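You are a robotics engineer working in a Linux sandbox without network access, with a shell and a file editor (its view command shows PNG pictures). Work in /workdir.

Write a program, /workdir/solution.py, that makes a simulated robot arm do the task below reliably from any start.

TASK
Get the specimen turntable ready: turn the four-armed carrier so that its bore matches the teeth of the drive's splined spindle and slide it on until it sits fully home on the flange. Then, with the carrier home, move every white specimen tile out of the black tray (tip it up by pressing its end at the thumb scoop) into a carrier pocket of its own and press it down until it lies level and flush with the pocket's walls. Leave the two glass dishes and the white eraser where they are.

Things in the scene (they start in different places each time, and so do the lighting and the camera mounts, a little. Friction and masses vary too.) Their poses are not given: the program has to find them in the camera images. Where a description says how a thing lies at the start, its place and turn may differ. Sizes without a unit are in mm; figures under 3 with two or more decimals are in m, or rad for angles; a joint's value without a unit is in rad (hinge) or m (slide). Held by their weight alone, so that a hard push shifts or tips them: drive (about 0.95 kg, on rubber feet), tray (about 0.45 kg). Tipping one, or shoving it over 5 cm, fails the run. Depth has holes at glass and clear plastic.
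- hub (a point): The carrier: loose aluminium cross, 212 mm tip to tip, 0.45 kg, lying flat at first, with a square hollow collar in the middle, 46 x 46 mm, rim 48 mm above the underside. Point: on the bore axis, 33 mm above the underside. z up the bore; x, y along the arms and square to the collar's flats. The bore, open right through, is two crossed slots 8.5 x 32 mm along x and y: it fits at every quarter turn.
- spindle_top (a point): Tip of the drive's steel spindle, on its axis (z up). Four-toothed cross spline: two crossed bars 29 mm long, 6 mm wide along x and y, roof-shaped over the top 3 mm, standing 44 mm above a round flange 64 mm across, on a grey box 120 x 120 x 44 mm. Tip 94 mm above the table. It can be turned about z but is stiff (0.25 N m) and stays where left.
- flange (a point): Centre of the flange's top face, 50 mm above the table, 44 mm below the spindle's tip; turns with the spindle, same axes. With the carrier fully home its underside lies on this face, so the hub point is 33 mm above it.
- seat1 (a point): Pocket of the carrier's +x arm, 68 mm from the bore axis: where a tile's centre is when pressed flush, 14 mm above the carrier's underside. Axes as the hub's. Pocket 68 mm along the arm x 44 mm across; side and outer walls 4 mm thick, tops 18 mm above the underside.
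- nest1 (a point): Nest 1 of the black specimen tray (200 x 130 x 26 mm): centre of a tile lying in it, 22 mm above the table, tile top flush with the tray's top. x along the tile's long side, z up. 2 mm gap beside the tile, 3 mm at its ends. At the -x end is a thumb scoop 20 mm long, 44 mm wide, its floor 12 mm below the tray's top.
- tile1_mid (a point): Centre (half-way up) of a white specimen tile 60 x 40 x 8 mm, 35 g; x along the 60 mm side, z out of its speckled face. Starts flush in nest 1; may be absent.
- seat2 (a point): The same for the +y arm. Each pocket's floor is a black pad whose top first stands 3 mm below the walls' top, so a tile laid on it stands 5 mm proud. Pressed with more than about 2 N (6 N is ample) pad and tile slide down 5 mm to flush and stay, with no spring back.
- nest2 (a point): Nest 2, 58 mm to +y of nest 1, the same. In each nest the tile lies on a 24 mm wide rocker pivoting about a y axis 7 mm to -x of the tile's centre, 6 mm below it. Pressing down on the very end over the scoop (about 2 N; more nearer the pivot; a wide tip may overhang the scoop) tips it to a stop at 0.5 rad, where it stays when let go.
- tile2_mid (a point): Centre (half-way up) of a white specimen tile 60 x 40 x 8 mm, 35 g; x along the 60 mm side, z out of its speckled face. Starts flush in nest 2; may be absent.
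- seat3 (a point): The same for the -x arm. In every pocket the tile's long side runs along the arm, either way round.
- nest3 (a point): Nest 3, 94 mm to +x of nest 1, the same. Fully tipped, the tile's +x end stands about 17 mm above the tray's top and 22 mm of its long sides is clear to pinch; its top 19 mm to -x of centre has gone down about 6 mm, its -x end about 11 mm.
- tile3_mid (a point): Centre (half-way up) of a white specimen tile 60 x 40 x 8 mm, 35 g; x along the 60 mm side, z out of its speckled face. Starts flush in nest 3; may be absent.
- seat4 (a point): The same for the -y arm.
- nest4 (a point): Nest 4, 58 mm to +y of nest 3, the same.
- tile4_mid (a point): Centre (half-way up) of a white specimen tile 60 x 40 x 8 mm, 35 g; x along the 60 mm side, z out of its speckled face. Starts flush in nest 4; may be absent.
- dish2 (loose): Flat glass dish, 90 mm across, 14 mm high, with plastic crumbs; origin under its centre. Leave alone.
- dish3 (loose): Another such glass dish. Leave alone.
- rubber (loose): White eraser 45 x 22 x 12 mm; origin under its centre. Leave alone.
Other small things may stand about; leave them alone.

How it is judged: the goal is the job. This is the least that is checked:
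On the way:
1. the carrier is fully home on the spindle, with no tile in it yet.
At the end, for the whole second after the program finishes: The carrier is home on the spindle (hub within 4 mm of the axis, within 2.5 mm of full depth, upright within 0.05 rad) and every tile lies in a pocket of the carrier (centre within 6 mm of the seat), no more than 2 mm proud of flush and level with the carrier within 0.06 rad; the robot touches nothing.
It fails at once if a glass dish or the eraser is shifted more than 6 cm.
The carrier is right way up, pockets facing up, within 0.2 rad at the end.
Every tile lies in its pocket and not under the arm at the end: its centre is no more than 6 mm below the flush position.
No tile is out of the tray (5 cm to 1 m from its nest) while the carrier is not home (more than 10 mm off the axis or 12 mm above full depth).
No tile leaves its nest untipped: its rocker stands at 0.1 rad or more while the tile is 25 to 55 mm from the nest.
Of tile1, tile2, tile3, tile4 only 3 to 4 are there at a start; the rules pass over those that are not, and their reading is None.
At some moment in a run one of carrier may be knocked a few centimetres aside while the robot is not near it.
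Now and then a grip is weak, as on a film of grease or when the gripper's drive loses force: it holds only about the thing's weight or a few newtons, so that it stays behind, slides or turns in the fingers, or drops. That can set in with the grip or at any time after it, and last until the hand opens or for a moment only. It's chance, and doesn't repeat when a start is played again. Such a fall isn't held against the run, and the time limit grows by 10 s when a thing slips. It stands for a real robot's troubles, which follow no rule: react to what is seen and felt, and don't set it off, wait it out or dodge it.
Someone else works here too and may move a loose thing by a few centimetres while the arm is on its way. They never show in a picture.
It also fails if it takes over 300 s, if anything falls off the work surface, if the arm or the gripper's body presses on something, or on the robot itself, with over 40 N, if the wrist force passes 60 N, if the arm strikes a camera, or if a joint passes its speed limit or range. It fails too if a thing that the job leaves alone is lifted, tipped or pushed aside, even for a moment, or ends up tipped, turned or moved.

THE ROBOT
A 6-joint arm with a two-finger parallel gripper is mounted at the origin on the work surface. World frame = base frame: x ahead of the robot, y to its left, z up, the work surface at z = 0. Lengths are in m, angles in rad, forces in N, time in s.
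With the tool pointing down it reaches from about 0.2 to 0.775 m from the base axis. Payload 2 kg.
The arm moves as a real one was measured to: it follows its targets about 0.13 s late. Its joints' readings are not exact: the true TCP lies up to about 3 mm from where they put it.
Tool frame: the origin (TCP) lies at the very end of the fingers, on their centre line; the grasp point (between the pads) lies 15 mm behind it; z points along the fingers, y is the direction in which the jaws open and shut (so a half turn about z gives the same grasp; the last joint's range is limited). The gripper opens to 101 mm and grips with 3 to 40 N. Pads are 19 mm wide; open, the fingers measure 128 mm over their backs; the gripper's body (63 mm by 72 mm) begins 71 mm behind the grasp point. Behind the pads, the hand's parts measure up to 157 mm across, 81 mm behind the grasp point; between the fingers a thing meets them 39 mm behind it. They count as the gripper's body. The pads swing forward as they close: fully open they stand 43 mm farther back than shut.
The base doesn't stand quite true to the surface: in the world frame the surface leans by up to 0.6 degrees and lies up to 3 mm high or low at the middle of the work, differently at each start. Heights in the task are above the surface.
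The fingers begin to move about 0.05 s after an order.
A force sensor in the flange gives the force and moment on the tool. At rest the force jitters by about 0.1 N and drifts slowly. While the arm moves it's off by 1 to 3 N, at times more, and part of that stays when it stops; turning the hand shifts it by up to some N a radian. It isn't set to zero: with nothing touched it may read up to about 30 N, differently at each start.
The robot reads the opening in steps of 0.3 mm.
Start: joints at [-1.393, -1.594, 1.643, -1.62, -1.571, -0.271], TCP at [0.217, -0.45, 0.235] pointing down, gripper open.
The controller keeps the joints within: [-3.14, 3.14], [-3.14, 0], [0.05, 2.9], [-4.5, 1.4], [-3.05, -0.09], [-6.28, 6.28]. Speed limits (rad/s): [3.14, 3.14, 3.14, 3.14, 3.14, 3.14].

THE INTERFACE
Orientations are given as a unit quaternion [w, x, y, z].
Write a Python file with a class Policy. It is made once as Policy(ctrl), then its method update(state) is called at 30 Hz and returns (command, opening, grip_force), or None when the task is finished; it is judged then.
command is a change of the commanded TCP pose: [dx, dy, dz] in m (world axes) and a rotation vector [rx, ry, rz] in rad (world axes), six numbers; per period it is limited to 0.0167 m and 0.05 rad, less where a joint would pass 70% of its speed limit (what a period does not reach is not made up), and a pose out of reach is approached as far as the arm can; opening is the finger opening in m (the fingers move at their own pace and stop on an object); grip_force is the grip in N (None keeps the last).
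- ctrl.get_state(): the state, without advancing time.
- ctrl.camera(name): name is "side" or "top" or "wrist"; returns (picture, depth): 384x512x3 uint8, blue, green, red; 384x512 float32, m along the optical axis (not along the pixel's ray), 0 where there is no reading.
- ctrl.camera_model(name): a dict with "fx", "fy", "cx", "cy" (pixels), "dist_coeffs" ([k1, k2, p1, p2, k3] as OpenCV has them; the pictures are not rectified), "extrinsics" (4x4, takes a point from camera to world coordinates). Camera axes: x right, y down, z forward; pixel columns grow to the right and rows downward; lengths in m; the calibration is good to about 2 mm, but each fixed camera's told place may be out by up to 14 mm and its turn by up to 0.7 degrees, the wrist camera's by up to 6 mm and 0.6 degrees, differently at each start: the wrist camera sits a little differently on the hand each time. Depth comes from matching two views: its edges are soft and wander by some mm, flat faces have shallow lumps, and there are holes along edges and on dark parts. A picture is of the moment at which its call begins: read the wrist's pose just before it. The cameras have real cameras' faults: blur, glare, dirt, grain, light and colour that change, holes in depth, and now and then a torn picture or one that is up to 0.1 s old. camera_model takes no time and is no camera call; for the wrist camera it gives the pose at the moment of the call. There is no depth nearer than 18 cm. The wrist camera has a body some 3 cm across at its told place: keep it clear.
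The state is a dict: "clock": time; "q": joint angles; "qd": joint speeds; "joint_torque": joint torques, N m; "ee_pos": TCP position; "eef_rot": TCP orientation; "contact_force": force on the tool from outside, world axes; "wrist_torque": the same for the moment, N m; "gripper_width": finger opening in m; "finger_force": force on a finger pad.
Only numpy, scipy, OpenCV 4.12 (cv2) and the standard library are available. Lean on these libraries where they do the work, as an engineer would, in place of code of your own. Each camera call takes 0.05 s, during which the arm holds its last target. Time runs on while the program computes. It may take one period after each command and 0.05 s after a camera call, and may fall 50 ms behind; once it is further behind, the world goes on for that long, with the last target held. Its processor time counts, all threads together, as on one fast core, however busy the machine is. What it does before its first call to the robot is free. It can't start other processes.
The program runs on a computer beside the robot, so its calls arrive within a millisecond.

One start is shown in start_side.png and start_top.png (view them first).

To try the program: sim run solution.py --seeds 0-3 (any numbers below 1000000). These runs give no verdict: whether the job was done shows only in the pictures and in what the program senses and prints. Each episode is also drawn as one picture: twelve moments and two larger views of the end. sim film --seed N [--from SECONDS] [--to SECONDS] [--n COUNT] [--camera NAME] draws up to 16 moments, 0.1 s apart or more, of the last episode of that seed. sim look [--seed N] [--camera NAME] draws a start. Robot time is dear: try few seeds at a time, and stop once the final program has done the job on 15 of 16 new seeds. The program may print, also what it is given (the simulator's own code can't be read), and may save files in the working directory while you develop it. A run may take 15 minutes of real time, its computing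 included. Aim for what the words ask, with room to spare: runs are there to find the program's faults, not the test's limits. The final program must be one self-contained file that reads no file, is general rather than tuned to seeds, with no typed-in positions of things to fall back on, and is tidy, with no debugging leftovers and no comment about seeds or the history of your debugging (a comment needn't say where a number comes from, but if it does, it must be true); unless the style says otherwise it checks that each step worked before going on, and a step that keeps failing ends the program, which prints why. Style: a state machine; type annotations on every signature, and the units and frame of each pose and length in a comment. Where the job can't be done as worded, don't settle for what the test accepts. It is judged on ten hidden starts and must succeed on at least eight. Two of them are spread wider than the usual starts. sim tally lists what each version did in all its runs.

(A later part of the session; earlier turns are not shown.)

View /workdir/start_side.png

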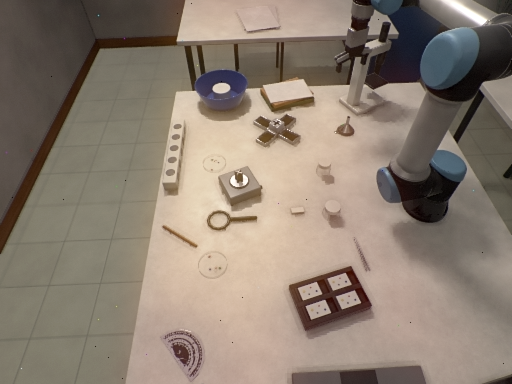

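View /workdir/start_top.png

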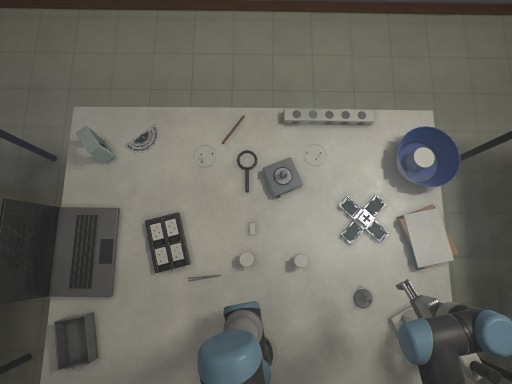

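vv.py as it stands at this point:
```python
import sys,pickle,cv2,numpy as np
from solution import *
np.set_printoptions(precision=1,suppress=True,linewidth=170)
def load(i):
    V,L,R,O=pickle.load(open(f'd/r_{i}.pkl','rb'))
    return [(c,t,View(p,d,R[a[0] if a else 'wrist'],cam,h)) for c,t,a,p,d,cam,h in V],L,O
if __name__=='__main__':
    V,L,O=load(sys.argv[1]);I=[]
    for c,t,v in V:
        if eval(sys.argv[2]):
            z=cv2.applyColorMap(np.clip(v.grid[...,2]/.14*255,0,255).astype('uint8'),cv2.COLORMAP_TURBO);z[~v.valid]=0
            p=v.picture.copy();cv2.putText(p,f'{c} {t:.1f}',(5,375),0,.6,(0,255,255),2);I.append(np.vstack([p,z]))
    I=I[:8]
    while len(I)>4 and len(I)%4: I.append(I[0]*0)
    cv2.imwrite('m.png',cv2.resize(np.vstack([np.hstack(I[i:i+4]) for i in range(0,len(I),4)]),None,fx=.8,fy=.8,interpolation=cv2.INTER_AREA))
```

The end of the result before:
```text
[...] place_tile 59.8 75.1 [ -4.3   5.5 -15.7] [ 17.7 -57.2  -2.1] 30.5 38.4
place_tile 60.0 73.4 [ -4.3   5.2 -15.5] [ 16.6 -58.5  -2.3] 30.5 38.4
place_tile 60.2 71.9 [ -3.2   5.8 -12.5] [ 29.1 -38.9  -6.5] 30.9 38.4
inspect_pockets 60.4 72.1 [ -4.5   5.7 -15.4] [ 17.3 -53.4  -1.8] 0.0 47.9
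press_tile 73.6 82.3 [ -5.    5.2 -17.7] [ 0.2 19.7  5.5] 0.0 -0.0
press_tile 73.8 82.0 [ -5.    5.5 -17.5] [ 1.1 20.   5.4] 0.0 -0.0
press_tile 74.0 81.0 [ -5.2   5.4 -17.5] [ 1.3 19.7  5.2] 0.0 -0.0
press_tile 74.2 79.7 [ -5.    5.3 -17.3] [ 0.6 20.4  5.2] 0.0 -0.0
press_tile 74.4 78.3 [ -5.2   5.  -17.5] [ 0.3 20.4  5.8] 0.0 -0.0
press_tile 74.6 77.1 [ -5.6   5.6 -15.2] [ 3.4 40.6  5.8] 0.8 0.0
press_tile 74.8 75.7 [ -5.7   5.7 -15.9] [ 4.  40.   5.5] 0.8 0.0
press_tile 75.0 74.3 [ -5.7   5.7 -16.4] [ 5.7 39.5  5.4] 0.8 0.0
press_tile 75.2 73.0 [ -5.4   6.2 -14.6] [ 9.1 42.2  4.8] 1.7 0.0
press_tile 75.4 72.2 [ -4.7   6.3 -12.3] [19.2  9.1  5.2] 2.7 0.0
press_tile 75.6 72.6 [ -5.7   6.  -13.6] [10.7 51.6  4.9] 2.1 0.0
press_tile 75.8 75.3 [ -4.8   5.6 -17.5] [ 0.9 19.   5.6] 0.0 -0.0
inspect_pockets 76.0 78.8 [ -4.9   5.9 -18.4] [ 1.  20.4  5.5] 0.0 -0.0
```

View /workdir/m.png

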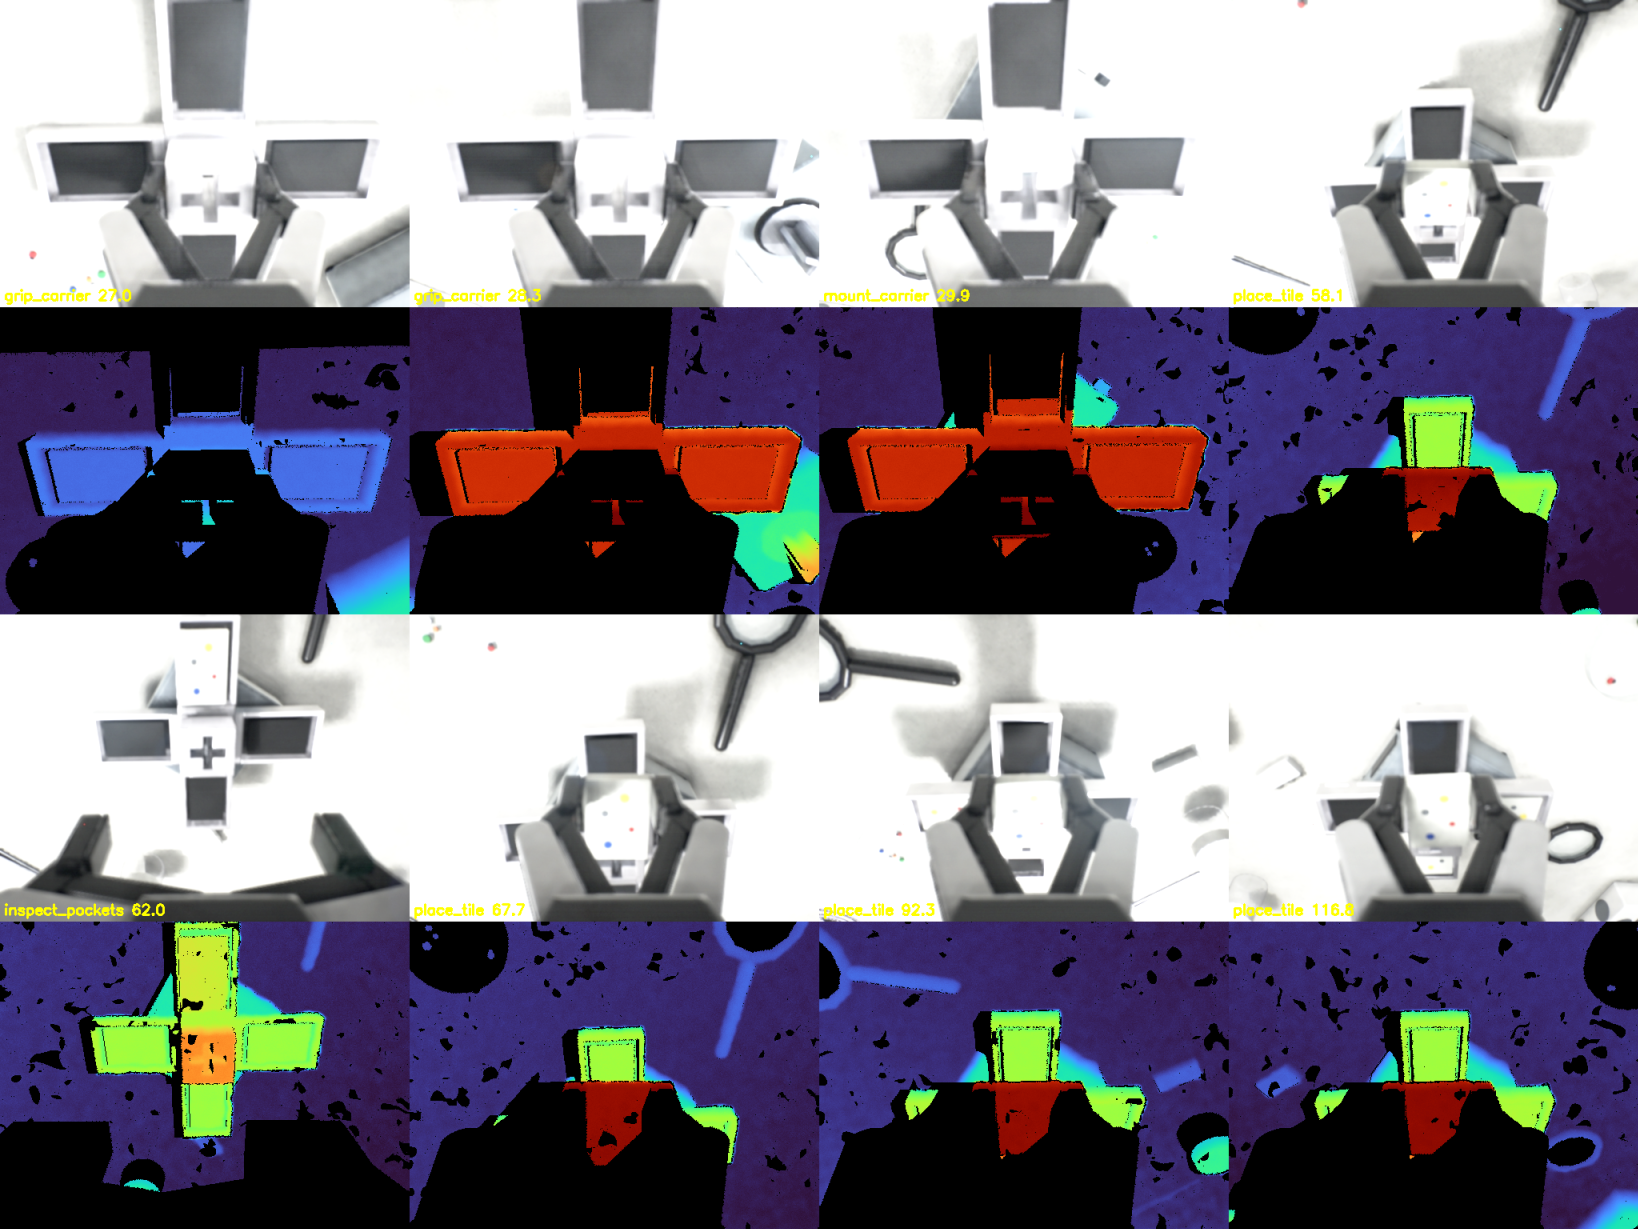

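```bash
cd /workdir; cat > a1.py <<'E'
from vv import *
V,L,O=load(sys.argv[1])
f=lambda p: None if p is None else np.r_[p[:3,3]*1000,rotvec(p)*1000]
for a,b in((29.2,29.7),(56.5,57.1)): print([(round(s['finger_force'],1),round(s['gripper_width']*1e3,1)) for c,s,T in L if a<s['clock']<b])
for c,t,v in V:
    if c in('grip_carrier','mount_carrier'):
        e=v.hand@inverse(COLLAR_GRIP);print(c,f(inverse(e)@refine(CARRIER,v.points,e)))
    if c=='place_tile':
        P=to_local(v.hand,v.points)*1e3;Q=P[(abs(P[:,1])<14)&(np.linalg.norm(P,axis=1)<50)&(P[:,2]<5)]
        F=P[(abs(P[:,1])<45)&(abs(P[:,0]-9)<4)&(abs(P[:,2]+8)<8)]
        print(c,'tile x',np.percentile(Q[:,0],[95,98,99.5]),'finger y',np.percentile(F[:,1],[1,99]),np.median(F[abs(F[:,1])>23,0]))
    if c=='inspect_pockets':
        C=refine(CARRIER,v.points,O['carrier']);r=[]
        for i in range(4):
            lv=surface_levels(v,C@seat(i)).mean()
            if lv>-.001 and abs(wrap(yaw_of(C@seat(i))-yaw_of(v.hand)))<.5:
                S=C@seat(i)@shift(z=lv);l=to_local(S,v.grid);p=fit_tile(v,v.valid&(abs(l[...,0])<.025)&(abs(l[...,1])<.015))
                if p is not None: r.append(f(inverse(S)@facing(p,yaw_of(S),np.pi))[[0,1,5]])
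        print(c,t,r)
E
python3 a1.py 217996997
```

```bash
cd /workdir; mkdir -p old; mv d/t_* old; time sim run dev.py --seeds 11-13; tail -n 70 d/t_*
```

```text
[(40.8, 45.2), (40.9, 45.2), (40.9, 45.2), (40.9, 45.2), (40.9, 45.2), (40.9, 45.2), (40.9, 45.2), (40.0, 45.2), (48.8, 45.2), (48.9, 45.2), (48.9, 45.2), (48.9, 45.2), (48.9, 45.2), (48.9, 45.2), (48.9, 45.2)]
[(24.3, 38.8), (24.3, 38.8), (24.3, 38.8), (24.3, 38.8), (24.3, 38.8), (24.3, 38.8), (24.3, 38.8), (24.3, 38.8), (24.2, 38.8), (7.9, 39.8), (24.7, 38.4), (30.5, 38.4), (30.5, 38.4), (30.5, 38.4), (30.5, 38.4), (30.5, 38.4), (30.5, 38.4), (30.5, 38.4)]
grip_carrier [ 0.5  0.1 -0.  -0.7 -2.3 -1.6]
grip_carrier [ 0.5  0.2 -0.1  0.6 -1.3 -1.6]
mount_carrier [ 0.4  0.2 -3.2  0.3 -0.7 -7.4]
place_tile tile x [8.  8.4 8.8] finger y [-31.4  30.5] 10.053007558385524
Traceback (most recent call last):
  File "/workdir/a1.py", line 15, in <module>
    lv=surface_levels(v,C@seat(i)).mean()
                        ~^~~~~~~~
ValueError: matmul: Input operand 0 does not have enough dimensions (has 0, gufunc core with signature (n?,k),(k,m?)->(n?,m?) requires 1)
```

```text
seed 11: ran (141.75 s, 1.02 s of it while the program computed)
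  peaks (forces smoothed over 0.04 s; joint_speed as a share of its limit): {'wrist_N': 8.15, 'joint_speed': 0.54}; upsets: ['carrier knocked at 42.9 s']
  printed:
    id 218674158
    Done: the carrier is home and 4 tiles lie flush.
seed 12: ran (148.55 s, 1.13 s of it while the program computed)
  peaks (forces smoothed over 0.04 s; joint_speed as a share of its limit): {'wrist_N': 7.02, 'joint_speed': 0.53}; upsets: ['carrier knocked at 12.0 s']
  printed:
    id 218674107
    128.4 s, GRIP_TILE: it slipped out of the fingers.
    Done: the carrier is home and 4 tiles lie flush.
seed 13: ran (131.4 s, 0.9 s of it while the program computed)
  peaks (forces smoothed over 0.04 s; joint_speed as a share of its limit): {'wrist_N': 7.89, 'joint_speed': 0.49}; upsets: ['carrier was moved 32 mm at 1.7 s', 'carrier knocked at 67.6 s']
  printed:
    id 218674221
    Done: the carrier is home and 3 tiles lie flush.
seed 11 drawn, picture: /workdir/pics/film_9_11.png
seed 12 drawn, picture: /workdir/pics/film_9_12.png
seed 13 drawn, picture: /workdir/pics/film_9_13.png
3 run
==> d/t_218674107.txt <==
0.0 survey 
0.1 measure_spindle hit8.9 [ 593.   -66.8   53.5   -8.4   -9.2 1059.3] corr [-2.6 -1.   3.1 -5.   0.4 -0.1]
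10.8 count_tiles -0.1/0.8 -0.0/0.4 0.0/0.1 0.1/0.5 [ 441.7 -426.9    3.7   -7.1  -10.8  199.2]
15.4 find_carrier corr [-2.5 -0.9  3.1 -4.2  0.6  7.7] clr 515 [292.8 163.4 -51.1   3.8  -2.1 361.9]
23.4 grip_carrier 
28.2 mount_carrier hit3.1
35.2 find_carrier corr [-2.5 -0.9  3.1 -4.1  0.8  8.8] clr 187 [ 0.4 -0.3 -0.1  0.8 -0.7  0.1]
41.7 inspect_tray -0.1/0.6 0.0/0.1 0.1/0.6 0.0/0.1
43.7 tip_tile hit1.0
48.0 find_tile [ 3.6 -0.2 -0.3 20.1 19.  -2.9]
50.1 grip_tile 
53.7 place_tile held [ -0.   -0.1 -15.9]
58.6 inspect_pockets -2.9/0.2 -2.9/0.6 4.9/0.2 -2.9/0.4 [ 0.4 -0.3 -0.1  0.3 -0.8  1.9]
60.4 press_tile hit1.0
64.3 inspect_pockets -2.9/0.5 -2.9/0.6 -0.1/0.4 -2.8/0.7 [ 0.4 -0.5 -0.1  0.1 -0.6  3.2]
66.2 inspect_tray -15.6/15.8 -0.0/0.1 0.0/0.8 0.0/0.3
68.1 tip_tile hit0.9
72.5 find_tile [ 3.1 -0.6 -0.4 31.1 18.7 -4.9]
74.5 grip_tile 
78.1 place_tile held [ -0.   -0.2 -15.9]
83.3 inspect_pockets -2.9/0.7 -2.9/0.4 0.1/1.0 4.9/0.2 [ 0.4 -0.4 -0.2  0.7 -1.   2.8]
85.0 press_tile 
89.0 inspect_pockets -2.9/0.4 -2.9/0.4 0.0/0.5 -0.0/0.2 [ 0.2 -0.4 -0.2  0.4 -0.4  0.1]
90.9 inspect_tray -15.8/14.6 -15.4/16.5 0.1/0.7 0.0/0.3
92.9 tip_tile hit0.8
97.2 find_tile [ 2.9 -0.1 -0.4 31.9 14.3  4.8]
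99.3 grip_tile 
102.8 place_tile held [ -0.   -0.1 -12.2] hit0.6
108.5 inspect_pockets -2.8/1.0 4.9/0.4 0.1/0.5 0.2/0.2 [ 0.3 -0.4 -0.2  1.4  2.1  4.4]
110.3 press_tile hit1.6
114.0 inspect_pockets -2.8/0.5 -0.0/0.4 0.1/0.3 0.2/0.3 [ 0.4 -0.2 -0.1  1.8  1.4  7.8]
115.9 inspect_tray -15.6/16.7 -15.0/18.8 -14.8/17.6 0.1/0.3
118.7 tip_tile hit0.7
123.0 find_tile [ 2.1  0.5 -0.6 23.3 -0.9  6. ]
125.0 grip_tile 
128.4 find_tile [ 1.4  6.  -0.1 39.7 18.  34. ]
130.2 grip_tile 
133.7 place_tile held [ 0.  -0.2  1.1] hit0.3
139.4 inspect_pockets 5.0/0.2 -0.1/0.9 0.1/0.4 0.2/0.8 [ 0.8 -0.4 -0.2  2.5  1.1  7.9]
141.2 press_tile hit1.5
145.0 inspect_pockets -0.0/0.3 0.1/0.7 0.2/0.5 0.1/0.9 [-0.4 -0.6 -0.2  1.9 -0.2  6.7]

==> d/t_218674158.txt <==
0.0 survey 
0.1 measure_spindle hit13.9 [489.   55.9  48.2  -1.7  -6.5 570.5] corr [ 5.2 -3.8 -1.9 10.5 -0.6  0.4]
10.3 count_tiles 0.0/0.1 0.1/0.3 0.2/0.2 0.2/0.4 [595.7 212.6  -2.1   3.   -5.1 -20.1]
15.1 find_carrier corr [ 5.2 -3.7 -1.9  9.4  0.   9.8] clr 440 [-301.7 -353.3  -48.4   -5.2    1.4  352.9]
22.7 grip_carrier 
27.6 mount_carrier hit3.1
35.1 find_carrier corr [ 5.2 -3.7 -1.9  9.1  0.3 11.9] clr 9 [ 0.5  0.3 -0.2 -1.7 -0.4 -3.3]
41.7 inspect_tray 0.2/0.7 -0.0/0.7 0.2/0.2 0.1/0.4
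43.3 tip_tile hit0.8
47.6 find_tile [  2.7   0.9  -0.2 -13.3  32.5   4.9]
49.7 grip_tile 
53.2 place_tile held [ -0.   -0.6 -28.7] hit0.6
57.5 inspect_pockets -3.0/0.4 -2.9/0.6 -2.9/0.3 5.1/0.4 [ 0.8  1.3 -0.2 -0.4  1.8 12.1]
59.3 press_tile hit1.1
63.2 inspect_pockets -3.0/0.4 -2.9/0.6 -2.9/0.4 0.2/0.3 [ 0.8  1.3 -0.2 -0.5  1.9 10.3]
65.1 inspect_tray -16.0/16.4 0.0/0.5 0.1/0.2 0.2/0.4
66.7 tip_tile hit0.5
71.1 find_tile [  2.7   0.9  -0.5 -11.7  27.8  -0.3]
73.2 grip_tile 
76.7 place_tile held [ -0.1  -0.6 -24.8] hit0.6
81.5 inspect_pockets -2.9/0.5 -2.9/0.5 5.1/0.1 -0.1/0.3 [ 0.9  1.2 -0.1 -0.4 -0.8 21.8]
83.3 press_tile hit1.0
87.2 inspect_pockets -3.0/0.6 -2.8/0.8 0.1/0.2 -0.1/0.4 [ 1.1  1.  -0.2 -0.2 -0.9 28.6]
89.1 inspect_tray -16.0/16.1 -15.3/17.6 0.2/0.2 0.1/0.5
90.7 tip_tile hit0.8
95.0 find_tile [  2.2  -0.1  -0.2 -18.2  27.    8. ]
97.1 grip_tile 
100.6 place_tile held [ -0.   -0.5 -23.5] hit0.5
106.4 inspect_pockets 5.1/0.4 -3.0/0.2 0.2/0.8 0.3/0.7 [ 0.6  0.9 -0.3 -1.1  2.3 37. ]
108.2 press_tile hit1.4
112.0 inspect_pockets 0.1/0.3 -3.0/0.2 0.1/1.0 0.3/0.3 [ 0.8  0.6 -0.2 -1.4  1.6 30.1]
113.9 inspect_tray -16.2/14.5 -15.4/14.9 -13.8/20.7 0.2/0.6
116.6 tip_tile hit0.6
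121.0 find_tile [ 2.8  0.6 -0.3 -4.2 37.5 -7.6]
123.1 grip_tile 
126.6 place_tile held [ -0.1  -0.5 -33.8] hit0.5
132.7 inspect_pockets 0.5/0.7 5.2/0.2 -0.3/0.4 0.1/0.7 [ 0.9  1.  -0.2 -5.  -1.5 37.2]
134.5 press_tile hit1.7
138.2 inspect_pockets 0.3/0.4 0.3/0.1 -0.1/0.3 -0.1/0.6 [ 1.1  0.1 -0.2 -2.7 -3.5 38.9]

==> d/t_218674221.txt <==
0.0 survey 
0.1 measure_spindle hit9.4 [661.8 108.8  52.    7.    0.6 619.4] corr [-1.2 -5.2  2.6  5.4 -5.1  0.2]
11.4 count_tiles 0.2/0.5 -11.8/19.9 0.1/0.1 0.1/0.3 [466.3 195.9   2.3   8.    2.7  12.8]
16.2 find_carrier corr [-0.9 -5.   2.6  5.2 -5.5 12.7] clr 366 [-361.7 -312.4  -48.5   -5.3   -0.8 -298.6]
23.6 grip_carrier 
28.3 mount_carrier hit3.1
35.7 find_carrier corr [-0.8 -4.9  2.6  5.2 -5.8 14.6] clr 44 [-0.   0.2 -0.1 -1.  -1.2 -0.8]
42.2 inspect_tray 0.2/0.7 -12.8/25.8 0.1/0.3 0.2/0.2
43.9 tip_tile hit0.5
48.3 find_tile [ 3.2  0.4 -0.5  6.5 19.1 -4.9]
50.3 grip_tile 
53.8 place_tile held [ -0.   -0.8 -15.7]
58.7 inspect_pockets -2.9/0.3 -2.9/0.8 5.0/0.4 -3.0/0.8 [-0.   0.4 -0.2 -1.1 -2.  -0.3]
60.5 press_tile 
64.5 inspect_pockets -2.9/0.3 -2.9/0.5 0.0/0.6 -3.0/0.9 [-0.1  0.4 -0.2 -1.4 -1.4 -3. ]
66.4 inspect_tray -15.8/17.8 -12.6/24.8 0.1/0.5 0.2/0.3
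68.0 tip_tile hit0.6
72.4 find_tile [ 2.7  0.2 -0.6  7.8  5.9 -1.4]
74.5 grip_tile 
77.9 place_tile held [-0.  -0.7 -4.9] hit0.7
82.6 inspect_pockets -2.9/0.1 6.3/3.4 -0.1/0.4 -3.0/0.3 [-0.3 -1.4 -0.  -0.6 -2.2  3.7]
84.3 find_tile [ 192.4 -110.1  -51.1 -212.4  510.7 -922. ]
85.6 grip_tile 
91.5 place_tile held [ 0.  -0.4  6. ]
95.8 inspect_pockets -3.0/0.9 -2.4/0.5 0.1/0.3 4.9/0.3 [-0.9 -1.3 -0.2  3.4  0.1  6. ]
97.5 press_tile hit1.1
101.4 inspect_pockets -3.0/0.4 -2.4/0.2 0.2/0.6 -0.0/0.5 [-0.8 -1.4 -0.2  3.1  0.6  0.2]
103.3 inspect_tray -15.7/15.9 -12.5/26.4 -15.2/17.2 0.2/0.2
107.8 tip_tile hit0.4
112.2 find_tile [ 1.9  0.4 -0.9 -5.7  3.7 -5.5]
114.3 grip_tile 
117.7 place_tile held [-0.  -0.5 -1.5] hit1.1
122.4 inspect_pockets -3.0/0.2 4.9/0.3 -0.1/0.7 0.2/0.5 [-0.3 -1.2 -0.1 -2.4 -2.1 10.8]
124.1 press_tile hit1.5
127.9 inspect_pockets -2.9/0.1 -0.0/0.4 -0.1/0.5 0.2/0.2 [-0.6 -1.1 -0.1 -2.3 -1.8 11.8]

real	3m33.089s
user	0m0.018s
sys	0m0.009s
```

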